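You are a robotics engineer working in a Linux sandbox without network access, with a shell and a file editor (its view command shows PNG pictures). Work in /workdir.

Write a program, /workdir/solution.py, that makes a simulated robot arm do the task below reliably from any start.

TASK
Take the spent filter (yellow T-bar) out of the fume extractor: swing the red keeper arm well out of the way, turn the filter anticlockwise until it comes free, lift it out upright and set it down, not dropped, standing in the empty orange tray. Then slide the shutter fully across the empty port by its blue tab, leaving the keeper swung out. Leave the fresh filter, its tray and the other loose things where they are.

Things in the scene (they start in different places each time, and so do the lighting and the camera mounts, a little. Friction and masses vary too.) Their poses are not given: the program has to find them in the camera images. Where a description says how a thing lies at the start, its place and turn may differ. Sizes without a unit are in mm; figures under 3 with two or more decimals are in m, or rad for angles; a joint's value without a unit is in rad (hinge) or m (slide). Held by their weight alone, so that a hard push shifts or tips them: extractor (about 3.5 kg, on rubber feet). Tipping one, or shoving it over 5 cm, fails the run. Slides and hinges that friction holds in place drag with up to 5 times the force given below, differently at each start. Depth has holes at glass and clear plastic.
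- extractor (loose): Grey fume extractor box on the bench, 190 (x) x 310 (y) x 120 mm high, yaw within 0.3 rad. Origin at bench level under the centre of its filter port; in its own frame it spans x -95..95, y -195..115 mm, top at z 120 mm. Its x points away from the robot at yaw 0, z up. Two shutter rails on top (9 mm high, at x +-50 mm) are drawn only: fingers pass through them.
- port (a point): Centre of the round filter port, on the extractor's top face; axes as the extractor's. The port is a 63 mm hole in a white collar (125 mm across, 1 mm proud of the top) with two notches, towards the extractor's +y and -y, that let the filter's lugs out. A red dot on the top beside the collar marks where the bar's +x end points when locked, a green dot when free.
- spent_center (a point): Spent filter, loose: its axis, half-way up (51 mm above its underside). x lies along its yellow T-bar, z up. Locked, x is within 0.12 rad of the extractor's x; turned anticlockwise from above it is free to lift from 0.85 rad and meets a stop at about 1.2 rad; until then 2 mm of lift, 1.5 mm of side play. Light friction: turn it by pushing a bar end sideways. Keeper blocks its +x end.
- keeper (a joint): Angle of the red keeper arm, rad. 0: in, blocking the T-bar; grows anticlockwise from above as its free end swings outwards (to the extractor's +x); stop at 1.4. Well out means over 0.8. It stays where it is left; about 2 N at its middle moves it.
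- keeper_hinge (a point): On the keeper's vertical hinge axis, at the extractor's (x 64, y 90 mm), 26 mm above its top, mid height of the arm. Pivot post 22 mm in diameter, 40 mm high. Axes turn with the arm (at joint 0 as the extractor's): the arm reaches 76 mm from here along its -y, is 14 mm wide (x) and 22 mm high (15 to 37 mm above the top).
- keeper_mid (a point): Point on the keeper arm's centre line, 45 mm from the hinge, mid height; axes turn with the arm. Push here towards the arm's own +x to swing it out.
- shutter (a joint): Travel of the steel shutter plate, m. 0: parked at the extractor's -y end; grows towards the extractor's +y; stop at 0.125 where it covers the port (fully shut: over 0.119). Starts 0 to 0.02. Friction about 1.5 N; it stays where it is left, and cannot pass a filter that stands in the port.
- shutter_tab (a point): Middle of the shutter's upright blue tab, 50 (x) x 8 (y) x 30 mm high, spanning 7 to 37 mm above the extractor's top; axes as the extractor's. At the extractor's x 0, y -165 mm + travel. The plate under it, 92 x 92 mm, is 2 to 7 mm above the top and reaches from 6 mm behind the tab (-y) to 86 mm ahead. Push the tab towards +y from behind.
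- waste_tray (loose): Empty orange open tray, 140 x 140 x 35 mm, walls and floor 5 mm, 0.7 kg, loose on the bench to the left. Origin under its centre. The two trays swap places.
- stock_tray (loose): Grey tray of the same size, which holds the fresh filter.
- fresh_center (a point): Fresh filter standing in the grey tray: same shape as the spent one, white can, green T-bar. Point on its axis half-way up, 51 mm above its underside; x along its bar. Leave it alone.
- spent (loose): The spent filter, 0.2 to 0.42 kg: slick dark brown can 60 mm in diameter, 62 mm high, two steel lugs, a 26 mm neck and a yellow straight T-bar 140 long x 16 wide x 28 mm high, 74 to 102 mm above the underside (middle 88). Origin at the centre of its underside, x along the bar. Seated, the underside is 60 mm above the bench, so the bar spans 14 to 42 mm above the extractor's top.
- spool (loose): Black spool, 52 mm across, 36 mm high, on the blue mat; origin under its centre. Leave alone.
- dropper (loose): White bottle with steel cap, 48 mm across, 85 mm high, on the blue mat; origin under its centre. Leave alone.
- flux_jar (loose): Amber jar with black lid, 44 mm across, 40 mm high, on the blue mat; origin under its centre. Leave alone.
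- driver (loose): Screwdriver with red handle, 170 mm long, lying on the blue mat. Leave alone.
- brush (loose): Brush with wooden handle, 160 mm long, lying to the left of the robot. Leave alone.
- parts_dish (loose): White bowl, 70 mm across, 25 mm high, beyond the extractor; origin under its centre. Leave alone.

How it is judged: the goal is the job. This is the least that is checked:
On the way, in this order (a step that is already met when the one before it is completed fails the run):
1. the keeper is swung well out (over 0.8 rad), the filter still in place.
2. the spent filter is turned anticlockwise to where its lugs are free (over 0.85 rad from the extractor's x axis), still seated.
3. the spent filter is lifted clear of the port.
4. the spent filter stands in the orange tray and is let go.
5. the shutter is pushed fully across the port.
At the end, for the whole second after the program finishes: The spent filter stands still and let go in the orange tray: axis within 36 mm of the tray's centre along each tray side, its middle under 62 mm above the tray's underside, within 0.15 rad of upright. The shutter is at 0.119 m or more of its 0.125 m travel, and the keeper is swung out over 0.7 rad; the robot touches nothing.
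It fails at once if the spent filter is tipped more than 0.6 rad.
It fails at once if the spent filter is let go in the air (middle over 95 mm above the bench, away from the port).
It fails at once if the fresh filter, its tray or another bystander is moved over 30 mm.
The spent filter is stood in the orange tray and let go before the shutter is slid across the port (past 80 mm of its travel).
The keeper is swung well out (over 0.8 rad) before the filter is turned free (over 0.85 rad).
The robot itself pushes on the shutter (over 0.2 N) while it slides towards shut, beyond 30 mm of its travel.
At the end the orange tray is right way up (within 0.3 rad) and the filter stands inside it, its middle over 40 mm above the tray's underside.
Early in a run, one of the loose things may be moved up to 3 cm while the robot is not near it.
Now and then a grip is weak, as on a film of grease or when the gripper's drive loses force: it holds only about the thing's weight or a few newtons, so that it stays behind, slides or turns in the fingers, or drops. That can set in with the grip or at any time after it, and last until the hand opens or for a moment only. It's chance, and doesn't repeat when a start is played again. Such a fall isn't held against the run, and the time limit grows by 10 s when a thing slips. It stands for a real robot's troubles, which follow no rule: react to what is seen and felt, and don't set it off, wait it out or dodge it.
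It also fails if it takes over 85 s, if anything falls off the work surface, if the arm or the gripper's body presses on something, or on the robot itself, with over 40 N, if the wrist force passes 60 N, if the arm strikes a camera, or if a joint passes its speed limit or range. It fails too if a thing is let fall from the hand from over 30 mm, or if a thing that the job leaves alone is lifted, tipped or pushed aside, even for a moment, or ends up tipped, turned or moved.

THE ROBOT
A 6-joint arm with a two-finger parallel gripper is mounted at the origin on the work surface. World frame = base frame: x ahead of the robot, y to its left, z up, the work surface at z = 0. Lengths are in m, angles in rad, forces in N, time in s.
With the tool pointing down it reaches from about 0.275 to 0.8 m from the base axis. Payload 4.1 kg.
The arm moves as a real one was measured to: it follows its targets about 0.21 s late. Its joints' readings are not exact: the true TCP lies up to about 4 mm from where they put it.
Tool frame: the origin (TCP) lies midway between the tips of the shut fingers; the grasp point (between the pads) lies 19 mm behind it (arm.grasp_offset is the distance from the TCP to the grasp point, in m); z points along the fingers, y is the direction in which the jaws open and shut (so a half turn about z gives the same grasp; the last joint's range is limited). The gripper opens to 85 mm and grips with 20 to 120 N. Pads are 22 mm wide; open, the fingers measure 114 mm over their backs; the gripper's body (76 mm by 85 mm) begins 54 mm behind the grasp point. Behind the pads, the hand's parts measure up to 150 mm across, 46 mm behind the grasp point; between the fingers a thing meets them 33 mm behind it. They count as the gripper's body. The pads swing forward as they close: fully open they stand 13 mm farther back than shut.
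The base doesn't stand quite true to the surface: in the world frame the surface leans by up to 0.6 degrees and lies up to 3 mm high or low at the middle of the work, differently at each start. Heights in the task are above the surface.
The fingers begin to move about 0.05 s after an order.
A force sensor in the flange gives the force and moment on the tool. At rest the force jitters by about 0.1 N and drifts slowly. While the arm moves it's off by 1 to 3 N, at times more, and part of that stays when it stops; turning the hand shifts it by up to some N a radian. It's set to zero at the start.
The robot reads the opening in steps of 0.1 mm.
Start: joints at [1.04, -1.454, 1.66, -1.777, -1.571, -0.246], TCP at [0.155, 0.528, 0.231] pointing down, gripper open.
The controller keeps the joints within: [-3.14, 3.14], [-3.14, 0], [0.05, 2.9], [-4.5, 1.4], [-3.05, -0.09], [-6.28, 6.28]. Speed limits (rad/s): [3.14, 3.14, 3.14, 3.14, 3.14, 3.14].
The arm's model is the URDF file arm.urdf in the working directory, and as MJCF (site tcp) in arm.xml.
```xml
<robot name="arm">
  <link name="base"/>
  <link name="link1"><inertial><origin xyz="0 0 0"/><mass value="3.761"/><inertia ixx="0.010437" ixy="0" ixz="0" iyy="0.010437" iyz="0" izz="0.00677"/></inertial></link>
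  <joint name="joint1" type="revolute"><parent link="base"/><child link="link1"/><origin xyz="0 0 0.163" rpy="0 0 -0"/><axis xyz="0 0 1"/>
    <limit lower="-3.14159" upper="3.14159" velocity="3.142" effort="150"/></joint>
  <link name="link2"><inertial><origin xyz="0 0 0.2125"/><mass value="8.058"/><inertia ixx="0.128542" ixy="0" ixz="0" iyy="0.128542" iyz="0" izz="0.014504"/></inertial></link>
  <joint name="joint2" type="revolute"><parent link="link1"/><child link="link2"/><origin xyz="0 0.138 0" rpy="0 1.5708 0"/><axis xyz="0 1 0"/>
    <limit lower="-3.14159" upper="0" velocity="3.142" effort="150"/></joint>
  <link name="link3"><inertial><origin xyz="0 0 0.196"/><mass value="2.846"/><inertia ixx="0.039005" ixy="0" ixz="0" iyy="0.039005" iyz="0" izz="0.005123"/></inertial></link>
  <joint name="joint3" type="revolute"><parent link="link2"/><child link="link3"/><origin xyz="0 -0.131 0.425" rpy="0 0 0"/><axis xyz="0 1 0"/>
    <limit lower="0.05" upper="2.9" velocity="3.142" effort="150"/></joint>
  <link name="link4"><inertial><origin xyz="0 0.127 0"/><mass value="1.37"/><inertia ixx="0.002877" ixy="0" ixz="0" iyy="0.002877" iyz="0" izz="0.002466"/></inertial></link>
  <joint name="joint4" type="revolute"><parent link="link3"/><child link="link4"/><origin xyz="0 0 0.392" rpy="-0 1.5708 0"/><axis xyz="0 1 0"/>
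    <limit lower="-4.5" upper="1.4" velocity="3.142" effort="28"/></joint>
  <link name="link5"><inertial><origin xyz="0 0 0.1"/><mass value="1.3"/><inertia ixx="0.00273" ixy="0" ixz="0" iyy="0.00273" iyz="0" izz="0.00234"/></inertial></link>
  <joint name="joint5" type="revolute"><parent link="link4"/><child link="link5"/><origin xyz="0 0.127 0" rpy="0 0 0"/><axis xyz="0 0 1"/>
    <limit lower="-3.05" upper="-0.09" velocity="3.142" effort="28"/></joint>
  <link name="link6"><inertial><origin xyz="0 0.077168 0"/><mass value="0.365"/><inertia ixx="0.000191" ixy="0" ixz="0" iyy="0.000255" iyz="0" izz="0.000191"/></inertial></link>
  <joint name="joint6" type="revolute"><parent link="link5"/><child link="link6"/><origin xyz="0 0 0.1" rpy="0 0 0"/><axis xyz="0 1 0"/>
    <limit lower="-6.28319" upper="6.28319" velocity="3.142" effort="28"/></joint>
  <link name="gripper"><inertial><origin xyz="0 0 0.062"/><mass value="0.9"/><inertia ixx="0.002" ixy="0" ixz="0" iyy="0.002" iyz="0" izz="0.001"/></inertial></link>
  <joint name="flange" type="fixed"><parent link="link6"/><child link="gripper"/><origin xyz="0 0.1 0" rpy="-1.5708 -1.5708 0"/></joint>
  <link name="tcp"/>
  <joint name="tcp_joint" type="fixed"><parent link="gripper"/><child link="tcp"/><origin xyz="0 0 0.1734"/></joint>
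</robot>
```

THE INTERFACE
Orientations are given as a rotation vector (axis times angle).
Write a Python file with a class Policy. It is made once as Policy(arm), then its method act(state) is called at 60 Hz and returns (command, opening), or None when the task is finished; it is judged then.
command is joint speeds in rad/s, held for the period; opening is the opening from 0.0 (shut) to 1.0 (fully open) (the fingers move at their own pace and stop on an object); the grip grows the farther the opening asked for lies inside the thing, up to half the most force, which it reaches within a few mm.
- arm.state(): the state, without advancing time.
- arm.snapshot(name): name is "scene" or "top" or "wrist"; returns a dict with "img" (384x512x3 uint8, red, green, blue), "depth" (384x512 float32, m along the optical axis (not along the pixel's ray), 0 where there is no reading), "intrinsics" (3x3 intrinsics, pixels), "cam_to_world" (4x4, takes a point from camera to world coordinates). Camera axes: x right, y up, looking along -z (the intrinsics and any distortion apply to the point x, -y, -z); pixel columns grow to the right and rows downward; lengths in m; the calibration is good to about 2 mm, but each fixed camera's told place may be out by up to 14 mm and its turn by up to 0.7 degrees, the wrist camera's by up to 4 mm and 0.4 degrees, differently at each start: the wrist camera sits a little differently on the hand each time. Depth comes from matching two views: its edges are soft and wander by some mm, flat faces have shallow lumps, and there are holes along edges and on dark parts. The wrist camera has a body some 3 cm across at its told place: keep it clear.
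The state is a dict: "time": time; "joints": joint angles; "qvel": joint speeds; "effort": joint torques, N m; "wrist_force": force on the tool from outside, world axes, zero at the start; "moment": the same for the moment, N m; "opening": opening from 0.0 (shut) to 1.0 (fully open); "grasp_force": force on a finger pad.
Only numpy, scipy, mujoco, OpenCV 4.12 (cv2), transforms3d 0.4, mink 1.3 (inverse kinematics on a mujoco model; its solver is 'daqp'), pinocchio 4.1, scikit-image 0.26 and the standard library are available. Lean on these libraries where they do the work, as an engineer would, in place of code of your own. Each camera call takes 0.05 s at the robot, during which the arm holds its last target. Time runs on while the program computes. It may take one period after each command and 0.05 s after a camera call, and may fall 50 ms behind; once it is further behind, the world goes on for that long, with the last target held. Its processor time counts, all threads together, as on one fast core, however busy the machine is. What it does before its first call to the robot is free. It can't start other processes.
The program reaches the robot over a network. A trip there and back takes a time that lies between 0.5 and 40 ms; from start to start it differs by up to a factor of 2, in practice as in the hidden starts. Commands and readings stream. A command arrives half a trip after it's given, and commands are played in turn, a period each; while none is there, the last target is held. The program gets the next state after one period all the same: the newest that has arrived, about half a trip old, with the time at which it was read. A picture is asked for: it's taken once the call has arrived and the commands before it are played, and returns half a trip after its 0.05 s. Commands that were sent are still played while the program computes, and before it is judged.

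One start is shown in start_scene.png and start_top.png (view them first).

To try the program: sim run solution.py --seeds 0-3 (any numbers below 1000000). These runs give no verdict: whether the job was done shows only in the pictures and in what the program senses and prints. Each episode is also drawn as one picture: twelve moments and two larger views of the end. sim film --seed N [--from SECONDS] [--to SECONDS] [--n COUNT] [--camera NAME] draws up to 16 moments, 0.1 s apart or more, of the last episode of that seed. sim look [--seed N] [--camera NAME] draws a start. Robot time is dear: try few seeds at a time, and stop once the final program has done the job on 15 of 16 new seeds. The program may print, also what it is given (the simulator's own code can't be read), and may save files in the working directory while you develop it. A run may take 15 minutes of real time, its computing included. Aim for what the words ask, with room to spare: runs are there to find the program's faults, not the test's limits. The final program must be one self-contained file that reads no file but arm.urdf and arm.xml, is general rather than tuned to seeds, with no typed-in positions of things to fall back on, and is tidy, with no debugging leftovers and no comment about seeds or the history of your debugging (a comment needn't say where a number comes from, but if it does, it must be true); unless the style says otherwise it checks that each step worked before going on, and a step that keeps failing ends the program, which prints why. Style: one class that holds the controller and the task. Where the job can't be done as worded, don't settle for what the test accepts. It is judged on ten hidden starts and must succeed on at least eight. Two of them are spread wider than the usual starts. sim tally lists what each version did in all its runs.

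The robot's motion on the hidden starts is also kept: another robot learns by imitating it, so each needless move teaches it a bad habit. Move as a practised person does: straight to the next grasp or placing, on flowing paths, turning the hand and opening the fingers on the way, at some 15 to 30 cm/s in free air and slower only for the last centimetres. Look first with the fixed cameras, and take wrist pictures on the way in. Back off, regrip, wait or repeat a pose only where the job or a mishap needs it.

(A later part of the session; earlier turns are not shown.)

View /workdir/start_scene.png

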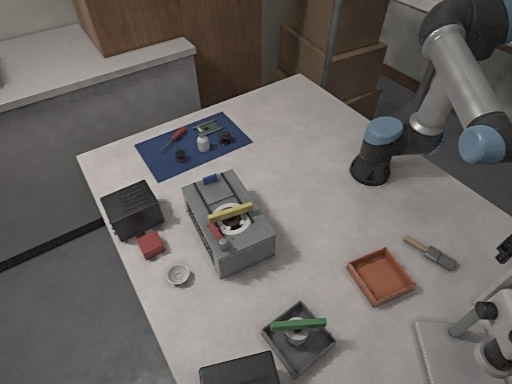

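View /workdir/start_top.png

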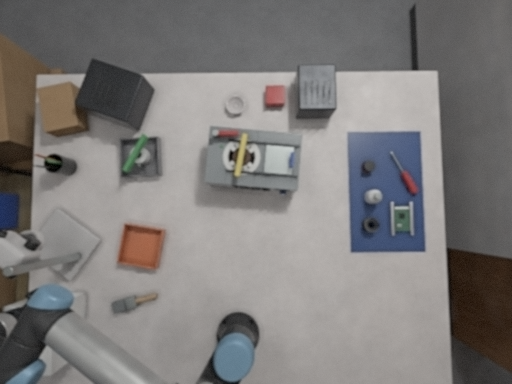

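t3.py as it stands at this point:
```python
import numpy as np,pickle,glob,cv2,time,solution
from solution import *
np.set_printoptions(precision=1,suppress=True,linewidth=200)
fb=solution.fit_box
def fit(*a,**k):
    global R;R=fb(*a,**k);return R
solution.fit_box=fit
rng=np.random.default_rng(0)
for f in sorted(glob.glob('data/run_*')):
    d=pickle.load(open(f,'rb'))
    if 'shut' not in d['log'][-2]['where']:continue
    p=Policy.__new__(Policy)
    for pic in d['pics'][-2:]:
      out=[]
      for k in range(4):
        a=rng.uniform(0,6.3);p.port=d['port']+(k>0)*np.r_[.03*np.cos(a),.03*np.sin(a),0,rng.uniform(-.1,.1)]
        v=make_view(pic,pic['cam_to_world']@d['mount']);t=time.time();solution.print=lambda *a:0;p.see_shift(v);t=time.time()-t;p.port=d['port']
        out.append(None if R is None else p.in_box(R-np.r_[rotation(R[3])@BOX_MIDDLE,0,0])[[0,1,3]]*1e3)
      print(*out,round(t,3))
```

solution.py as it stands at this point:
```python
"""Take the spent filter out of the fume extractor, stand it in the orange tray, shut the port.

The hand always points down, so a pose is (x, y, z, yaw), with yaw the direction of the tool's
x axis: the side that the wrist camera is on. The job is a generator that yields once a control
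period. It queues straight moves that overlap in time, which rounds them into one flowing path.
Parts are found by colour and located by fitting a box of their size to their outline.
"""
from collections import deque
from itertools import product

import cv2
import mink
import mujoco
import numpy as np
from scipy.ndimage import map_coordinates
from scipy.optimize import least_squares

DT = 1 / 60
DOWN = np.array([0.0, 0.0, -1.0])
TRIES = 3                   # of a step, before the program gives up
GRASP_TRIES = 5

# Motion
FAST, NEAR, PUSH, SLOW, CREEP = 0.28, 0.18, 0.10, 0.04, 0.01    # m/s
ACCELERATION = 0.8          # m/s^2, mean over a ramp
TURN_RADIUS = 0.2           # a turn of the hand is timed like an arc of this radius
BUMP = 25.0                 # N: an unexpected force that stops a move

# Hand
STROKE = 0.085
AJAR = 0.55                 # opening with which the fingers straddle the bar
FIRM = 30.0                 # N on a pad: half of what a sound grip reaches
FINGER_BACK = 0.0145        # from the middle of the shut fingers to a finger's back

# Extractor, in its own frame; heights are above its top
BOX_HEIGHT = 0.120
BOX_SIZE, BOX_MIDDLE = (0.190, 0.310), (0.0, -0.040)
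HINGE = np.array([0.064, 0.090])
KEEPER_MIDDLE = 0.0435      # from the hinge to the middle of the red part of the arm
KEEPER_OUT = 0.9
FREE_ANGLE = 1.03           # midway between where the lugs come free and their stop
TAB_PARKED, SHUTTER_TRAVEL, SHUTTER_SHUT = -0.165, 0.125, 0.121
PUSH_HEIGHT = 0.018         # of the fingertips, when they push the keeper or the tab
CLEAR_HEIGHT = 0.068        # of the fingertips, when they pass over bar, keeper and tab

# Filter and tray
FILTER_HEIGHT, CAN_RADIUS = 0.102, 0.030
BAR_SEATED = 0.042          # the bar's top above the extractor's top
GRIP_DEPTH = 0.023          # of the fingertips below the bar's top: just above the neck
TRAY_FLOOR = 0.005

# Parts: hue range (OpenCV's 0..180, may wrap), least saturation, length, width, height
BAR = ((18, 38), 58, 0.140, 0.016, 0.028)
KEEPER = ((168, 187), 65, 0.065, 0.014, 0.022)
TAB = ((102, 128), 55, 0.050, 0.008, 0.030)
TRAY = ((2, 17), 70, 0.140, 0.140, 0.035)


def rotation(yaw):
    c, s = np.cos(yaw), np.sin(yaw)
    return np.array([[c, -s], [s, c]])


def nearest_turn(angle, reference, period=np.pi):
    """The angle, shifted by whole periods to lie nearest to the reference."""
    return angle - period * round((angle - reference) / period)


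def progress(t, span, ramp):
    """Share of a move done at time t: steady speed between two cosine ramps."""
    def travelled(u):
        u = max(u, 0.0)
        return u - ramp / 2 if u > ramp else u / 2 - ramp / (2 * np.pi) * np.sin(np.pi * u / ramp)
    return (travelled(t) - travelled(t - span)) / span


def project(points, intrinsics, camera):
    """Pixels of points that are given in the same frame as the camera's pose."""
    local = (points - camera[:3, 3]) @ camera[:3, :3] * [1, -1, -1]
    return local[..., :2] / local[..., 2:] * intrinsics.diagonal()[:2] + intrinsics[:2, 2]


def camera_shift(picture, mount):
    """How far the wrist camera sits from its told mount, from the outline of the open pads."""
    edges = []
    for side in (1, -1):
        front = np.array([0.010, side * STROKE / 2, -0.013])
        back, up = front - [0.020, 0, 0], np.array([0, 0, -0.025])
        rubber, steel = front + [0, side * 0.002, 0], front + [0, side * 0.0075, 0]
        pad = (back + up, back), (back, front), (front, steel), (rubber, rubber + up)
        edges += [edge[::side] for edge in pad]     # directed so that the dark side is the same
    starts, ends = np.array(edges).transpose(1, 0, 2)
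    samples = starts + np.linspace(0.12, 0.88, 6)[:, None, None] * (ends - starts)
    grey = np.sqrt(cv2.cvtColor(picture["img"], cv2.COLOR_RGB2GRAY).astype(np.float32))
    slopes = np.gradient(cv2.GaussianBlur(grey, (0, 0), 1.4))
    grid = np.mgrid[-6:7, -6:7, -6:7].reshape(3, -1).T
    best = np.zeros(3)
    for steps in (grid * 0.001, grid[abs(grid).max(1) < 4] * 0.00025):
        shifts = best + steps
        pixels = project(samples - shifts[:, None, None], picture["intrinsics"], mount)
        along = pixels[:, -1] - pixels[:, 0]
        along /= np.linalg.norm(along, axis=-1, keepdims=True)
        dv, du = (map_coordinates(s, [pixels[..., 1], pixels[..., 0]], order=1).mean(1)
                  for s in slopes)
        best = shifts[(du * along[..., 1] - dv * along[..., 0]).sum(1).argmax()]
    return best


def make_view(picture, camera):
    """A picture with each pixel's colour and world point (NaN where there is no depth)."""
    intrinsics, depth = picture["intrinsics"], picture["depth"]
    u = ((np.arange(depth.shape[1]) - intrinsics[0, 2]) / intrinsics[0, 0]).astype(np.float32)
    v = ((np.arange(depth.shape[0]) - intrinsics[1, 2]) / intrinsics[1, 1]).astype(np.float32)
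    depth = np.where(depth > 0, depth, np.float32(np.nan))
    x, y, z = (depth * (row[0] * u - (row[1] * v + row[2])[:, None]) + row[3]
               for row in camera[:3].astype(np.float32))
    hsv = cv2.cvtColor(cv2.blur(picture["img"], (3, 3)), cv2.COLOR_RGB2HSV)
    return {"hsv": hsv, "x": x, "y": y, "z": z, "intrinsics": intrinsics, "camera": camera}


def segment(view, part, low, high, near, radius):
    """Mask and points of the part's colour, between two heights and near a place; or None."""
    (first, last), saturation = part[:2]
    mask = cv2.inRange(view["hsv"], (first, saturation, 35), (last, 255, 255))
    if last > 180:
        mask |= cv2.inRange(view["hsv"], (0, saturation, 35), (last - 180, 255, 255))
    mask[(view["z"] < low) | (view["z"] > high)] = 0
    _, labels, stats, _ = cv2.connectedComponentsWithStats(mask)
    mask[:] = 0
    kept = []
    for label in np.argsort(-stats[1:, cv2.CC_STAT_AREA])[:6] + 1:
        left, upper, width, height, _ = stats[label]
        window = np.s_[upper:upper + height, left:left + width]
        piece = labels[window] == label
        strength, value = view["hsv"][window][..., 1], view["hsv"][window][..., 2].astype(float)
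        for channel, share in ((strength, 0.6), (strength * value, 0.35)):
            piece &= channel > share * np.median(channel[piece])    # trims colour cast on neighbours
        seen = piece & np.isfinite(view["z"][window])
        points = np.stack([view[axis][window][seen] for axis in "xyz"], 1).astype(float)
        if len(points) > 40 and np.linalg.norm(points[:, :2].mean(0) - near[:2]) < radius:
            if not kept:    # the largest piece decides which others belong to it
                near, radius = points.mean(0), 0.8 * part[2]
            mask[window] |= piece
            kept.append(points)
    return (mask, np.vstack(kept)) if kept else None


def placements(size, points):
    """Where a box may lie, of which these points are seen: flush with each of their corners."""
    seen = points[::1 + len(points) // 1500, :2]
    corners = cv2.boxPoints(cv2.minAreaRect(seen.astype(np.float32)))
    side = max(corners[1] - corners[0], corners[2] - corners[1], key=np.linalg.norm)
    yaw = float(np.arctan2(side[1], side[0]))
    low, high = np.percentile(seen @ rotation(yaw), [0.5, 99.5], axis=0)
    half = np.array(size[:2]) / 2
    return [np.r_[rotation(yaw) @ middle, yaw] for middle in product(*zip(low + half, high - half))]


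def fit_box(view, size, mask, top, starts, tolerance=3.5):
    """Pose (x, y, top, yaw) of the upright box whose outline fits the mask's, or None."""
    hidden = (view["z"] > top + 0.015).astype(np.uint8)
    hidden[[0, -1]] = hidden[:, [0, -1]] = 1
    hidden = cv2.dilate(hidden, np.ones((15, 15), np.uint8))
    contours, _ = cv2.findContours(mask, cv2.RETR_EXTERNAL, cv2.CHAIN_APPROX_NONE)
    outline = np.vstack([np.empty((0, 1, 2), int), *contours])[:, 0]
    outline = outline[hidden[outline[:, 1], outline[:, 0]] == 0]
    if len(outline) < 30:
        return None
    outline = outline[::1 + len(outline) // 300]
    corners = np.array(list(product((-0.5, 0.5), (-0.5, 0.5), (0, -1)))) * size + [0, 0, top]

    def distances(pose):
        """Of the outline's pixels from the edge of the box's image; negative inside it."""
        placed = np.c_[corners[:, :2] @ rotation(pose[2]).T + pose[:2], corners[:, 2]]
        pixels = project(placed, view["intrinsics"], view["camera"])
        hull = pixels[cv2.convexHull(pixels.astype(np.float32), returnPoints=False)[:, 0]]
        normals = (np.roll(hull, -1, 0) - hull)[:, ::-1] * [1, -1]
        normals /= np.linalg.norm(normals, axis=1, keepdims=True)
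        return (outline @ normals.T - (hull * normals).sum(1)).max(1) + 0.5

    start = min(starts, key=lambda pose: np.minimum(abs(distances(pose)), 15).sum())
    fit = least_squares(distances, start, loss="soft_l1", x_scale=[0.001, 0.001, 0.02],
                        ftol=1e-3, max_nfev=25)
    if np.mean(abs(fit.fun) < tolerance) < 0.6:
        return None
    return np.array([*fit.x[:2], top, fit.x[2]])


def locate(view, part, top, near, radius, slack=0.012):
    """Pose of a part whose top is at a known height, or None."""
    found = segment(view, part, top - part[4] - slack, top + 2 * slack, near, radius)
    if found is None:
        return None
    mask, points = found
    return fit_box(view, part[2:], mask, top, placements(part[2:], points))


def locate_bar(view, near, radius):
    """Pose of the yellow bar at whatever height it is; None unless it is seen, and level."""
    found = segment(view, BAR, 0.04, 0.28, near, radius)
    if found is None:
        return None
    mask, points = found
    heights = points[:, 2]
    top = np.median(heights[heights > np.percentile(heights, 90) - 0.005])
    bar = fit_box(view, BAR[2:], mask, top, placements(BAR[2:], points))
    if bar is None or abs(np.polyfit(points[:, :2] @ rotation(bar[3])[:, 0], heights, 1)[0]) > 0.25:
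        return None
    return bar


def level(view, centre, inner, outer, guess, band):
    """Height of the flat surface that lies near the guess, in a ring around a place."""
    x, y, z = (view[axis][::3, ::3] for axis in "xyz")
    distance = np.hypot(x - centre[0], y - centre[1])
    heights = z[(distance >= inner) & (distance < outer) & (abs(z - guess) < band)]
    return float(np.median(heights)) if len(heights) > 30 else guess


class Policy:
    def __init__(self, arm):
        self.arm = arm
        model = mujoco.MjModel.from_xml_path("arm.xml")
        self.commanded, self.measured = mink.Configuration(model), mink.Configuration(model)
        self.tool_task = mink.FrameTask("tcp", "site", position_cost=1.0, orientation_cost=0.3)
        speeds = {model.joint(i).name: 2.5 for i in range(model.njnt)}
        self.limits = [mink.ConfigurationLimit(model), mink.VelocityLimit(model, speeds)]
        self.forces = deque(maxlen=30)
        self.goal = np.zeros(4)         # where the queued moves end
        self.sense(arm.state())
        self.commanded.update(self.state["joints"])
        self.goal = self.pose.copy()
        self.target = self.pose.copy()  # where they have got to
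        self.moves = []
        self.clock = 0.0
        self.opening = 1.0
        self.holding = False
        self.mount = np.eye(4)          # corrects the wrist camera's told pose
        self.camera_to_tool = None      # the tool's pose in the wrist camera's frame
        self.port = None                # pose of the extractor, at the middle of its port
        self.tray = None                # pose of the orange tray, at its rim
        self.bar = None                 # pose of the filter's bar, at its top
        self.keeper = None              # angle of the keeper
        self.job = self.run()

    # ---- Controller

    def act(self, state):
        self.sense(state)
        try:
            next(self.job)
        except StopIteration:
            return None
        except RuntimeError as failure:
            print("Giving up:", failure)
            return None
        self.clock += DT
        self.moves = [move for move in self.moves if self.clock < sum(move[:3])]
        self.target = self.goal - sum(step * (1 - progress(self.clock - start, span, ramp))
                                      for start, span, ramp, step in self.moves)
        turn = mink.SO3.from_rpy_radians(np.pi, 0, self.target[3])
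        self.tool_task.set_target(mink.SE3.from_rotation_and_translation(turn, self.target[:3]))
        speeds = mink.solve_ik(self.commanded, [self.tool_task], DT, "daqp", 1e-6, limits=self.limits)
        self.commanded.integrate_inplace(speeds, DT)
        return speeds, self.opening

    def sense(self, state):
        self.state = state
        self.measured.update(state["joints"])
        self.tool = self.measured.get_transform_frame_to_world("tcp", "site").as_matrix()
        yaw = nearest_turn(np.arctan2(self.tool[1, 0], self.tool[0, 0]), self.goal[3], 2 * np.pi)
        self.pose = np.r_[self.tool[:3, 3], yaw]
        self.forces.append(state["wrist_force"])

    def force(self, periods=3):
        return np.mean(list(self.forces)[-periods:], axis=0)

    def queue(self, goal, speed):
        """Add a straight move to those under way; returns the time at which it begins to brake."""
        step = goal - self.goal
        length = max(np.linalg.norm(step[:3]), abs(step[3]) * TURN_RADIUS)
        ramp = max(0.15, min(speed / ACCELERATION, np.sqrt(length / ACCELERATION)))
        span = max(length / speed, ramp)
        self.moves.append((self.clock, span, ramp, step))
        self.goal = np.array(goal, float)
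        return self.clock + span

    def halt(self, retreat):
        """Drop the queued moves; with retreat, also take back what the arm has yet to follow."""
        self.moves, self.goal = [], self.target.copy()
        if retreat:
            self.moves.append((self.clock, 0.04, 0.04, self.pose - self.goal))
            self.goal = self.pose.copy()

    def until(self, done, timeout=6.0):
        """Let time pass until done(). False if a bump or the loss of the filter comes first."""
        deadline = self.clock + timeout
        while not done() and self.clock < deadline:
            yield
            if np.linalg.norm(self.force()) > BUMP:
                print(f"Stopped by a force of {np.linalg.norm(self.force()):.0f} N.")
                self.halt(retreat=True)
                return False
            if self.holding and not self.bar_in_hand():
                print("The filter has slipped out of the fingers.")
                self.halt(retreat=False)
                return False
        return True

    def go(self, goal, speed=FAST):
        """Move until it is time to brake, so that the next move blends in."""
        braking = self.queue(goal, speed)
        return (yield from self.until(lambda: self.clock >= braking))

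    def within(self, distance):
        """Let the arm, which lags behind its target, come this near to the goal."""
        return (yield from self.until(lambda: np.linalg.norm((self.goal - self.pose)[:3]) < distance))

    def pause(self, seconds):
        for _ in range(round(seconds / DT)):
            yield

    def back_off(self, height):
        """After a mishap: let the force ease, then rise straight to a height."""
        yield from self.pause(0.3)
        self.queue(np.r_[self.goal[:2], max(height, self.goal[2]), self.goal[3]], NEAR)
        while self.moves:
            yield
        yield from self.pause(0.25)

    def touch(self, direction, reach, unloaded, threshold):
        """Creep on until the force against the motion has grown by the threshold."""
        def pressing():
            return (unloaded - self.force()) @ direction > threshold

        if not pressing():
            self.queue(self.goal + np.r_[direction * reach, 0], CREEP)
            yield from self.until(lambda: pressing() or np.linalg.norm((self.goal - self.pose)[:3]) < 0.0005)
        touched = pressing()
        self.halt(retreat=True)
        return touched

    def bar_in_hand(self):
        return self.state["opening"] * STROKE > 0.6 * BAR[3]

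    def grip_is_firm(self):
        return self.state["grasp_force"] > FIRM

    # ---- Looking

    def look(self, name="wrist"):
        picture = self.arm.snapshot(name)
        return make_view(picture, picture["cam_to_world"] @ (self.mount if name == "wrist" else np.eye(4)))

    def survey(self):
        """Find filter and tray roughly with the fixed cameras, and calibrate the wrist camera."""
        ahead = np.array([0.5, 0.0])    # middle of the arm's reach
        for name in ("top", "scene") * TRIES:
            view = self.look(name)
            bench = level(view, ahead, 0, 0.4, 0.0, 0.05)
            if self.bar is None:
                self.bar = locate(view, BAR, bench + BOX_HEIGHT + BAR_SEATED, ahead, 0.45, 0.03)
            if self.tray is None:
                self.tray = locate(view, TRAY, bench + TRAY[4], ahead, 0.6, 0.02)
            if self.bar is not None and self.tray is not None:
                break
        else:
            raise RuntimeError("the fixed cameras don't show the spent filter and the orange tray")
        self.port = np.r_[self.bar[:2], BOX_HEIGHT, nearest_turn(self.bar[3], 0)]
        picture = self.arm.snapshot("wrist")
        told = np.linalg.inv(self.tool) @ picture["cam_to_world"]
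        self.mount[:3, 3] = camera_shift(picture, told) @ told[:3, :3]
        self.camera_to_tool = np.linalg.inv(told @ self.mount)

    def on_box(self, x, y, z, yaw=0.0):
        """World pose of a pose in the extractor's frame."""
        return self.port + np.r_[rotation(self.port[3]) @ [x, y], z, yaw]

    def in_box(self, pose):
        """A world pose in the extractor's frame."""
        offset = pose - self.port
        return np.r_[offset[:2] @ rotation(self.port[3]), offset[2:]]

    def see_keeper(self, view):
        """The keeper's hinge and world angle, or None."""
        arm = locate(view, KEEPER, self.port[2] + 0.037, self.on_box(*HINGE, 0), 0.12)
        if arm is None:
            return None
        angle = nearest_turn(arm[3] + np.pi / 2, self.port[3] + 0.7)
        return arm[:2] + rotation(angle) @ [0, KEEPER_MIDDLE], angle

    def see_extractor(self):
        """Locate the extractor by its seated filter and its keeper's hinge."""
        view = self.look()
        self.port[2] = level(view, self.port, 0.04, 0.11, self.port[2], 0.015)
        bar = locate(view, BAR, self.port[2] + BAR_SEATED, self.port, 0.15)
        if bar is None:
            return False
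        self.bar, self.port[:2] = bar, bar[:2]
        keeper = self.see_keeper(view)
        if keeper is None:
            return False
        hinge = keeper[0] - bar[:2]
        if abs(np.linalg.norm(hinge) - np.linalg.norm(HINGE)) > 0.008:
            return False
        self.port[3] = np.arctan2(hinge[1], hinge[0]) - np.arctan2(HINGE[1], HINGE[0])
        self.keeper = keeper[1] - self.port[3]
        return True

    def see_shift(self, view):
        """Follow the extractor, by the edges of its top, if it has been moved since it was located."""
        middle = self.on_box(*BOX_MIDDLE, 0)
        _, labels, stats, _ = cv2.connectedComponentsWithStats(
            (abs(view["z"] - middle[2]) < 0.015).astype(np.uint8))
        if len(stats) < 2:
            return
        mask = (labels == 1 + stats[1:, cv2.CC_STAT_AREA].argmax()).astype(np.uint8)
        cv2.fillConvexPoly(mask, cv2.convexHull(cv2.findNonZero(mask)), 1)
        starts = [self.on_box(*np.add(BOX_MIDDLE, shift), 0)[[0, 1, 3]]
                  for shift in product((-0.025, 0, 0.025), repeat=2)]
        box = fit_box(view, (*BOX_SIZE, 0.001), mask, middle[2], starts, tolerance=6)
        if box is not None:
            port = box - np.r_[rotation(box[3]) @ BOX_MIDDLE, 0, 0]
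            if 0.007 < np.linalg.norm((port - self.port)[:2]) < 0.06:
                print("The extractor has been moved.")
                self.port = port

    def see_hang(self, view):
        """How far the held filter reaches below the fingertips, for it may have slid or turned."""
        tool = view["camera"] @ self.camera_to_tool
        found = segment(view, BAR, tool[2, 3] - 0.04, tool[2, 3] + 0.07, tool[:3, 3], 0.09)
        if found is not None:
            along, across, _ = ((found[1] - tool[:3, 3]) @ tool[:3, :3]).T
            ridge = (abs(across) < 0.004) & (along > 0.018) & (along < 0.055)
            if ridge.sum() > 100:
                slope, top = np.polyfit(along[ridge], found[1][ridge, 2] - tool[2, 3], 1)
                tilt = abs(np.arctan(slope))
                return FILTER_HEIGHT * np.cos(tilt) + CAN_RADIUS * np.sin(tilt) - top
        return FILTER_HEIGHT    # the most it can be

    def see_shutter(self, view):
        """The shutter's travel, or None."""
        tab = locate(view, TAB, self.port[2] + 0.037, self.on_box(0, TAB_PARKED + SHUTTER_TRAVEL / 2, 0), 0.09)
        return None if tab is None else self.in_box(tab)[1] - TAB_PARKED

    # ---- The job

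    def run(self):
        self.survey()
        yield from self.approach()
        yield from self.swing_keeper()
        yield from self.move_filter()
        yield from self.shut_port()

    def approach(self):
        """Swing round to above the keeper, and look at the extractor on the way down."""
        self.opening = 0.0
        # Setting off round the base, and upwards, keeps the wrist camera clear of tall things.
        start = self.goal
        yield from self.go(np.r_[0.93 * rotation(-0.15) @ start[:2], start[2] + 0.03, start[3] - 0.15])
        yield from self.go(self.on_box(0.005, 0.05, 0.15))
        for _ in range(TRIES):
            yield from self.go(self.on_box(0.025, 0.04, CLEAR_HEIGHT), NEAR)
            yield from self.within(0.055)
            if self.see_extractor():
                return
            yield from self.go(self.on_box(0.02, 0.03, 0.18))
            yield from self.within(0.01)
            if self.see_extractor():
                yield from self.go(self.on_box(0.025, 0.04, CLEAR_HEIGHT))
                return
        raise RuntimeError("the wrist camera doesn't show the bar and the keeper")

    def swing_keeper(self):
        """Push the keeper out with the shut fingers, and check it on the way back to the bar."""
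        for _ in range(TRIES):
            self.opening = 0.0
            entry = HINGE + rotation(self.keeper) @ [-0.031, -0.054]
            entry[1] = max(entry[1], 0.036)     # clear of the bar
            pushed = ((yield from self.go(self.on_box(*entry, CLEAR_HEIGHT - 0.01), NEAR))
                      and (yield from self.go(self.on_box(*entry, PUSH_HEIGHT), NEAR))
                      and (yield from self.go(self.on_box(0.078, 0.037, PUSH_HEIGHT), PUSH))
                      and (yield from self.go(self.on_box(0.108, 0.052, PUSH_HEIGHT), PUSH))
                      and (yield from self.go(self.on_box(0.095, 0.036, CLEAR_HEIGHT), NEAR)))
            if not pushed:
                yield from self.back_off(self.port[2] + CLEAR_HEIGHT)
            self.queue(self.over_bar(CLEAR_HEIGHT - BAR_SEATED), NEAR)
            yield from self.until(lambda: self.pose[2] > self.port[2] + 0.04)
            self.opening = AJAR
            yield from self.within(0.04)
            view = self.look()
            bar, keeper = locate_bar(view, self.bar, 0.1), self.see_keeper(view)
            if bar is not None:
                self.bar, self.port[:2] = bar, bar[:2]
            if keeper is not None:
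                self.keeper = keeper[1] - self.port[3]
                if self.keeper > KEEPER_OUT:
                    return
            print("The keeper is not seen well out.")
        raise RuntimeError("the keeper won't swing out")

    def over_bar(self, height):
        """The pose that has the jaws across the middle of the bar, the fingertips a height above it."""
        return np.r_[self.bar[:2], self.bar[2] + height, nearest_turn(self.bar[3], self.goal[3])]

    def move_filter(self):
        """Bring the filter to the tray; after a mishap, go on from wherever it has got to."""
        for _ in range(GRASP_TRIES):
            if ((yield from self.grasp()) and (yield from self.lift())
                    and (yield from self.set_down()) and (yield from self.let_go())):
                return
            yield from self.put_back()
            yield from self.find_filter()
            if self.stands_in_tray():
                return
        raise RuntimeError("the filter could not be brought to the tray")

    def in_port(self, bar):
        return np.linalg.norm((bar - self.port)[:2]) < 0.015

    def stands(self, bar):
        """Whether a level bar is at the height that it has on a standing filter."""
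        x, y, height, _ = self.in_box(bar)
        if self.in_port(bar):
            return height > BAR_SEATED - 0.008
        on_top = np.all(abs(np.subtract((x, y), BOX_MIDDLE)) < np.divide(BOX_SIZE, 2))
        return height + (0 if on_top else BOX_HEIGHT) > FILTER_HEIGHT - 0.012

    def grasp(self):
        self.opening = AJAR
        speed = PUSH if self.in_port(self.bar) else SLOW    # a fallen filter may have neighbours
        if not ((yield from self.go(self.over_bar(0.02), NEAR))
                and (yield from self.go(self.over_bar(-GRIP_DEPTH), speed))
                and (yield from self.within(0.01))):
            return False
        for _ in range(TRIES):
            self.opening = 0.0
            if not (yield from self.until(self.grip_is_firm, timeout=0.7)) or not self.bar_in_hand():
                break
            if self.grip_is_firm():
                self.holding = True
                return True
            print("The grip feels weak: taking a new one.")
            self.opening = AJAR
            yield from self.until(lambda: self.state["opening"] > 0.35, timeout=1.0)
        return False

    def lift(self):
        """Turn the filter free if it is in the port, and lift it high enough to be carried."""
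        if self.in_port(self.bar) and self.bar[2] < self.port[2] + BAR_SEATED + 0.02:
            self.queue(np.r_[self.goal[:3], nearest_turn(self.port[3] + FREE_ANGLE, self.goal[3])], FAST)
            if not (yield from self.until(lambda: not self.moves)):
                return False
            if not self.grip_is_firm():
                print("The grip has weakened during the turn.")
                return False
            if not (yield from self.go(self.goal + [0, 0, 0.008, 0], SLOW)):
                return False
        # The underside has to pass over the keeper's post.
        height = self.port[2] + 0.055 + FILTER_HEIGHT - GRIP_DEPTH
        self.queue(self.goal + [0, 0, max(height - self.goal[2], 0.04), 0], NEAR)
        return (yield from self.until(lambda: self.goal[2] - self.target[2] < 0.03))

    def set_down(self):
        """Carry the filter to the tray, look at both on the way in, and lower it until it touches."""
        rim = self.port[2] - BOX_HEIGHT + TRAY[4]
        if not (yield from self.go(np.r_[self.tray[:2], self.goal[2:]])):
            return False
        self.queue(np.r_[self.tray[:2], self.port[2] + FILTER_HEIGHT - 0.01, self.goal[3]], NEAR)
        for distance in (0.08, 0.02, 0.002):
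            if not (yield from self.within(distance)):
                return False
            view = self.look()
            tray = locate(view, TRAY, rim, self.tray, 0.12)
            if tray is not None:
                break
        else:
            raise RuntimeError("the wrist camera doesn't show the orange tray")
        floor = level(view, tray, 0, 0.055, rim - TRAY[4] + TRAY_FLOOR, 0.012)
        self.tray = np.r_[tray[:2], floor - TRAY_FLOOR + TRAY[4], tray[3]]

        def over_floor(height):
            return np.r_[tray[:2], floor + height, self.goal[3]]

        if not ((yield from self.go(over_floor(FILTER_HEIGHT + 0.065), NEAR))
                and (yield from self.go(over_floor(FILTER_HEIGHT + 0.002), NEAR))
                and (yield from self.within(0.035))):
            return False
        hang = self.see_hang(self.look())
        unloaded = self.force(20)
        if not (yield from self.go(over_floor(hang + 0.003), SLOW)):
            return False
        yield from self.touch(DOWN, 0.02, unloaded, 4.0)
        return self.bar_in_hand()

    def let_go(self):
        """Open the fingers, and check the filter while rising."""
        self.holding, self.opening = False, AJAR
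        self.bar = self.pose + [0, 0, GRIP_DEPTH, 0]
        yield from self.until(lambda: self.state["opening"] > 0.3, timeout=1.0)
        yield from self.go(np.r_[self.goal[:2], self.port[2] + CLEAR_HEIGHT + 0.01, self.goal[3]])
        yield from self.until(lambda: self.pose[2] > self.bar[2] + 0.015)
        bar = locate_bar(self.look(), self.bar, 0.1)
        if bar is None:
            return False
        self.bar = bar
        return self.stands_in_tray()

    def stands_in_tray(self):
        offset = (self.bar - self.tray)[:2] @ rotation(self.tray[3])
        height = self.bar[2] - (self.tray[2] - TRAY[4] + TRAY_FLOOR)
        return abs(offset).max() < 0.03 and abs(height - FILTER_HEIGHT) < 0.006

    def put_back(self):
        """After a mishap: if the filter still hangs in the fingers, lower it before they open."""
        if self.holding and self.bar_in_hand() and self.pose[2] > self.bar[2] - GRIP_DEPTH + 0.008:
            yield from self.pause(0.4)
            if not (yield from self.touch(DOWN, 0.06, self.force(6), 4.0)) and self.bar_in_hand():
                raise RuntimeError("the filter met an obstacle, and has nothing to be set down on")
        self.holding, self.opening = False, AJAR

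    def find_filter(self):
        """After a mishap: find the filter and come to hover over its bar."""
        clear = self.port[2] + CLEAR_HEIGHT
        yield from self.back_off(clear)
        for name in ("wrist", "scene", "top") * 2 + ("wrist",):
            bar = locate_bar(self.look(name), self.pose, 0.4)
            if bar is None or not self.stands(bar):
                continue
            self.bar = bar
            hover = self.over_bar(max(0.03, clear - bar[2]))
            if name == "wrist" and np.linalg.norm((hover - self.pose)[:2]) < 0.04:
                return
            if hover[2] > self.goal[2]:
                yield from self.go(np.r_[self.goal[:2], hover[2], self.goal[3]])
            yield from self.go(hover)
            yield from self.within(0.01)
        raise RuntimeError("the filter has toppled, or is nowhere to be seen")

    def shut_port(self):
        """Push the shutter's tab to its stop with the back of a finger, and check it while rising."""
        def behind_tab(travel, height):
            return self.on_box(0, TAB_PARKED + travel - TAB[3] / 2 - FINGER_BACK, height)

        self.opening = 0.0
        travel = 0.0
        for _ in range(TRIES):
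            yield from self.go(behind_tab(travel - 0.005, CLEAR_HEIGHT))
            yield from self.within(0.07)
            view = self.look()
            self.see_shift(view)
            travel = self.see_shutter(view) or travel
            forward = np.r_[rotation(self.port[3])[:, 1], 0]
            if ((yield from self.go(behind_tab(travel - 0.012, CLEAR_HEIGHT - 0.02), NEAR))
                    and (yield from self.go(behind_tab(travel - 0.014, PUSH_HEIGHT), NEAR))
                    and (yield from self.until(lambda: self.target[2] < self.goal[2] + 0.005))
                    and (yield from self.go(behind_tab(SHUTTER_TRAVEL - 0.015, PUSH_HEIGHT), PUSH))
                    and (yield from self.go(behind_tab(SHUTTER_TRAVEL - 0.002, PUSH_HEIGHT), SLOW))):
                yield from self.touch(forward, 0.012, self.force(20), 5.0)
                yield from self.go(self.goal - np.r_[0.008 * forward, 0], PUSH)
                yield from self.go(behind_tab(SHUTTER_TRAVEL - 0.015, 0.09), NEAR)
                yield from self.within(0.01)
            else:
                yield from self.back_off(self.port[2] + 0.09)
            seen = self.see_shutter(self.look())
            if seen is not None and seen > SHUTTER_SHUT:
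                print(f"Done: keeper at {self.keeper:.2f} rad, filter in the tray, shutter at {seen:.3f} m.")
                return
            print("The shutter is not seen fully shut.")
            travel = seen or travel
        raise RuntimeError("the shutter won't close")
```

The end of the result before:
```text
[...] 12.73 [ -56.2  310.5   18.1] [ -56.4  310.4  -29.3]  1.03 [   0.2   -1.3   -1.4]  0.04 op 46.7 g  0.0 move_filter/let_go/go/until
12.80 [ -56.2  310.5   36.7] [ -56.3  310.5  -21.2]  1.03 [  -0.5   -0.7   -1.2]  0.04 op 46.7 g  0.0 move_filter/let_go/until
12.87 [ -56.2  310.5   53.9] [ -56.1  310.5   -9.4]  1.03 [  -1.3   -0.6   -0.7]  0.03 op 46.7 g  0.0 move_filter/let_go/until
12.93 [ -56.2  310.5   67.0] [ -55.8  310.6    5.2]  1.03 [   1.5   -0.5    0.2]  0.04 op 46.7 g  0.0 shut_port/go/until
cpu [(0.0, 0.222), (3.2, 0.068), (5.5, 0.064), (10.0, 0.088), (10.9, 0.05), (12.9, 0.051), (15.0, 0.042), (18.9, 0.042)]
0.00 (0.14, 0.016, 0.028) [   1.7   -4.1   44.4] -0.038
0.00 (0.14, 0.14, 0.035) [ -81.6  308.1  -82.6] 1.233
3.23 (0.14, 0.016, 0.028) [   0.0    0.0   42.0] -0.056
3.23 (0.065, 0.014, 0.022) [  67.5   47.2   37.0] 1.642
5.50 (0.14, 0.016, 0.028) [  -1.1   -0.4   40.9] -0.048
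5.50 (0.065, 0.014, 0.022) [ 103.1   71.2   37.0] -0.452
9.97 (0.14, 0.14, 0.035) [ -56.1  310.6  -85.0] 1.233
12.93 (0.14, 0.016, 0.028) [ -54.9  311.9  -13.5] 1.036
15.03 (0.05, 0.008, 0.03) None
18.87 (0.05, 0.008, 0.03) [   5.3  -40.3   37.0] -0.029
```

```bash
cd /workdir; python show.py data/run_1799217665318731994.pkl 0 >/dev/null; cp pics/s.png pics/s2.png; python show.py data/run_1799217921570890730.pkl 0 >/dev/null
```

View /workdir/pics/s.png

View /workdir/pics/s2.png

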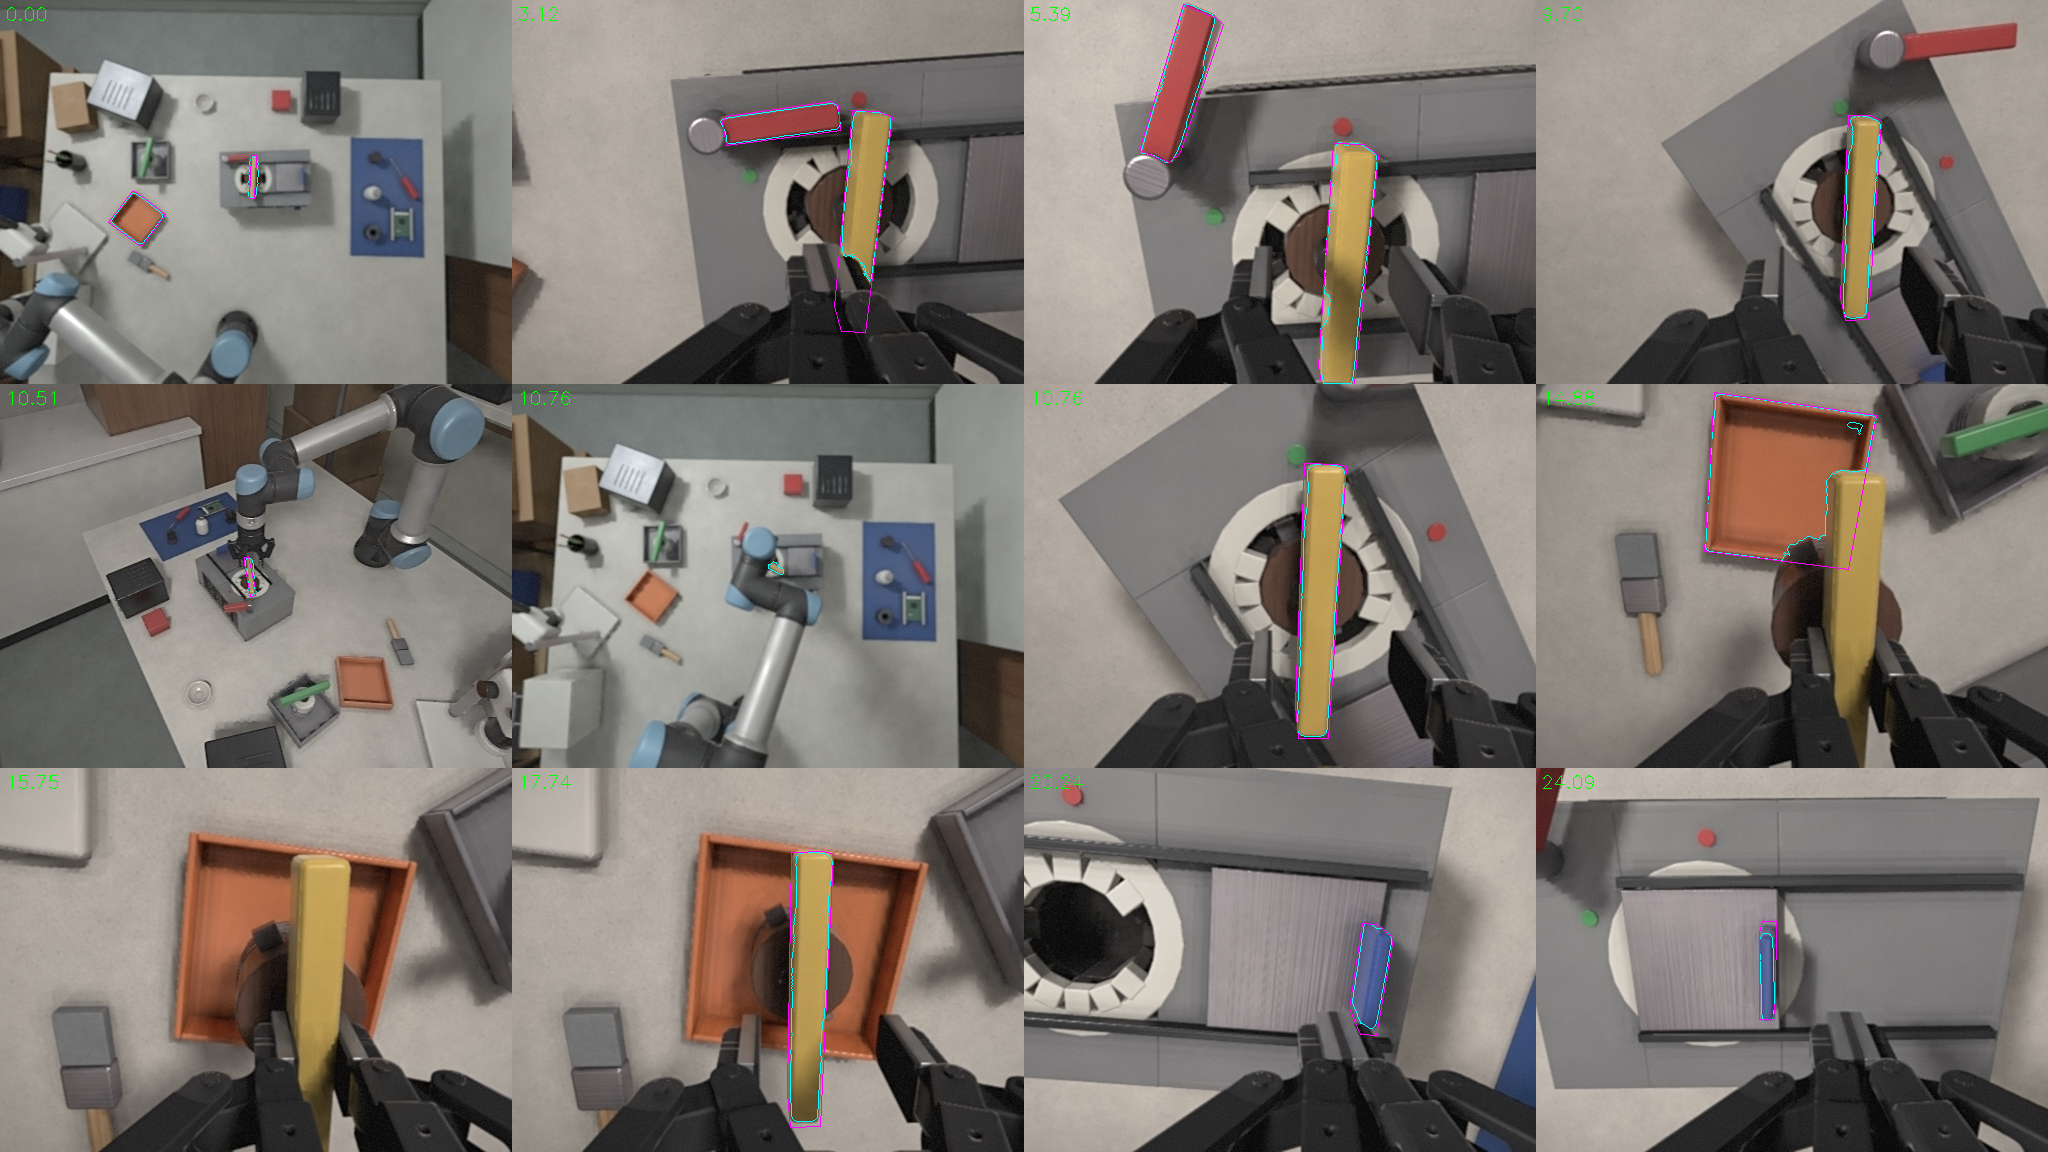

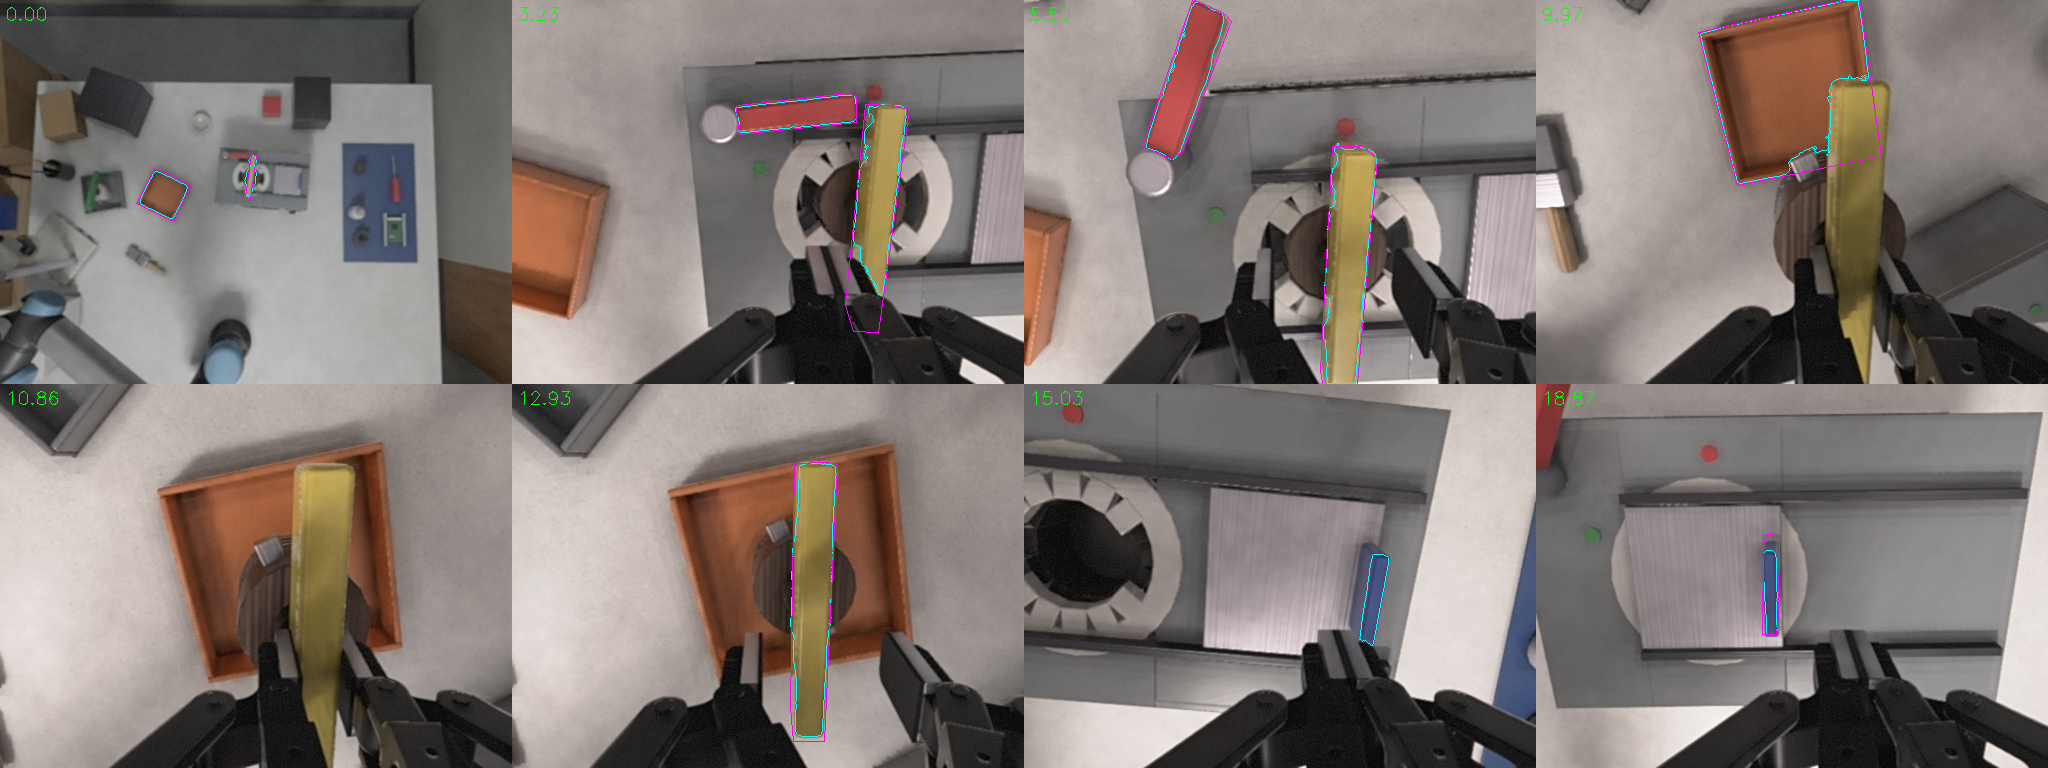

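```bash
cd /workdir; python - <<'E'
s=open('solution.py').read()
def rep(a,b):
    global s
    assert s.count(a)==1,a
    s=s.replace(a,b)
def between(a,b,new):
    global s
    i=s.index(a);j=s.index(b,i) if b else len(s);s=s[:i]+new+s[j:]
between("    def see_shutter","    # ---- The job",'''    def see_shutter(self, view):
        """The shutter's travel, from the top face of its tab, or None."""
        top = self.on_box(0, TAB_PARKED + SHUTTER_TRAVEL / 2, TAB_TOP)
        found = segment(view, TAB, top[2] - 0.006, top[2] + 0.01, top, 0.09)
        if found is None:
            return None
        return self.in_box(np.r_[np.median(found[1], axis=0), 0])[1] - TAB_PARKED

''')
rep("PUSH_HEIGHT = 0.018 ","KEEPER_TOP = TAB_TOP = 0.037\nPUSH_HEIGHT = 0.018 ")
rep("self.port[2] + 0.037, self.on_box(*HINGE","self.port[2] + KEEPER_TOP, self.on_box(*HINGE")
between("    def find_filter","    def shut_port",'''    def find_filter(self):
        """After a mishap: find the filter and come to hover over its bar."""
        clear = self.port[2] + CLEAR_HEIGHT
        yield from self.back_off(clear)
        for _ in range(TRIES):
            for name in ("wrist", "scene", "top"):
                bar = locate_bar(self.look(name), self.pose, 0.4)
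                if bar is not None and self.stands(bar):
                    break
            else:
                yield from self.pause(0.5)      # it may still be rocking
                continue
            self.bar = bar
            hover = self.over_bar(max(0.03, clear - bar[2]))
            if name == "wrist" and np.linalg.norm((hover - self.pose)[:2]) < 0.05:
                return
            if hover[2] > self.goal[2]:
                yield from self.go(np.r_[self.goal[:2], hover[2], self.goal[3]])
            yield from self.go(hover)
            yield from self.within(0.01)
        raise RuntimeError("the filter has toppled, or is nowhere to be seen")

''')
rep('''        if not ((yield from self.go(self.over_bar(0.02), NEAR))
''','''        hover = self.over_bar(0.02)
        if np.linalg.norm((hover - self.goal)[:2]) > 0.015 or abs(hover[3] - self.goal[3]) > 0.15:
            yield from self.go(self.over_bar(max(0.035, (self.goal[2] - self.bar[2]) / 2)), NEAR)
        if not ((yield from self.go(hover, NEAR))
''')
open('solution.py','w').write(s)
E
cat > t4.py <<'E'
import numpy as np,pickle,glob
from solution import *
for f in sorted(glob.glob('data/run_*')):
    d=pickle.load(open(f,'rb'))
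    if 'shut' not in d['log'][-2]['where']:continue
    p=Policy.__new__(Policy);p.port=d['port']
    print([round(1e3*p.see_shutter(make_view(pic,pic['cam_to_world']@d['mount'])),1) for pic in d['pics'][-2:]],[None if r[1] is None else round(p.in_box(r[1])[1]*1e3+165,1) for r in d['fits'][-2:]])
E
python t4.py
cat solution.py hooks.py > dev.py
mk(){ (cat solution.py hooks.py; sed "s/COND/$2/; s/DUR/$3/" fault.py) > $1; }
mk fa.py "s.pose[2]>s.port[2]+.045" 0.25
mk fb.py "s.pose[2]<s.port[2]+.01" 0.25
mk fc.py "s.in_box(s.pose)[1]>.012" 0.25
mk fd.py "s.pose[2]>s.port[2]+.095" 0.25
sim run fa.py --seeds 9 & sim run fb.py --seeds 10 & sim run fc.py --seeds 5 & sim run fd.py --seeds 11; wait
```

```text
[np.float64(14.3), np.float64(124.6)] [np.float64(11.7), np.float64(125.3)]
[np.float64(1.1), np.float64(125.1)] [np.float64(0.4), np.float64(125.7)]
[np.float64(3.3), np.float64(125.1)] [np.float64(2.4), np.float64(125.9)]
[np.float64(21.2), np.float64(124.5)] [np.float64(19.8), np.float64(125.0)]
[np.float64(3.4), np.float64(124.4)] [None, np.float64(124.7)]
[np.float64(12.3), np.float64(125.9)] [None, np.float64(126.2)]
[np.float64(10.4), np.float64(124.2)] [None, np.float64(124.8)]
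[np.float64(10.9), np.float64(125.6)] [np.float64(8.5), np.float64(126.6)]
[np.float64(3.4), np.float64(125.0)] [np.float64(2.4), np.float64(125.6)]
seed 10: stopped at 11.38 s: the force at the wrist passed 60 N (11.38 s)
  peaks (forces smoothed over 0.04 s; joint_speed as a share of its limit): {'wrist_N': 60.51, 'joint_speed': 0.44}
  printed:
    data/run_1799218386249436293.pkl
    hang 79.6
    FAULT at 10.9083
    Stopped by a force of 27 N.
seed 5: ran (13.76 s)
  peaks (forces smoothed over 0.04 s; joint_speed as a share of its limit): {'wrist_N': 11.23, 'joint_speed': 0.44}
  printed:
    data/run_1799218378026619343.pkl
    FAULT at 8.9083
    The filter has slipped out of the fingers.
    Giving up: the filter has toppled, or is nowhere to be seen
    port [ 0.4811 -0.0669  0.1156 -0.136 ] tray [ 0.6232  0.3292  0.0378 -1.5351] bar [ 0.4811 -0.0669  0.1567 -0.2426] mount [-1.  -3.4 -0. ]
seed 10 drawn, picture: /workdir/pics/film_24_10.png
1 run
seed 5 drawn, picture: /workdir/pics/film_25_5.png
1 run
seed 11: ran (13.49 s)
  peaks (forces smoothed over 0.04 s; joint_speed as a share of its limit): {'wrist_N': 11.03, 'joint_speed': 0.44}
  printed:
    data/run_1799218387987697169.pkl
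    FAULT at 8.6167
    The filter has slipped out of the fingers.
    Giving up: the filter has toppled, or is nowhere to be seen
    port [ 0.4643 -0.0667  0.1142 -0.2941] tray [0.5041 0.4471 0.0347 1.4778] bar [ 0.4643 -0.0667  0.1551 -0.3768] mount [-1.   2.2  0.4]
seed 11 drawn, picture: /workdir/pics/film_23_11.png
1 run
seed 9: ran (25.75 s)
  peaks (forces smoothed over 0.04 s; joint_speed as a share of its limit): {'wrist_N': 15.47, 'joint_speed': 0.44}
  printed:
    data/run_1799218382555629023.pkl
    FAULT at 8.7667
    The filter has slipped out of the fingers.
    hang 79.4
    Done: keeper at 1.10 rad, filter in the tray, shutter at 0.127 m.
    port [ 0.6104 -0.1291  0.1143  0.143 ] tray [0.4609 0.324  0.028  0.2197] bar [0.4622 0.3238 0.1002 1.1771] mount [-1.5 -0.  -2.4]
seed 9 drawn, picture: /workdir/pics/film_22_9.png
1 run
```

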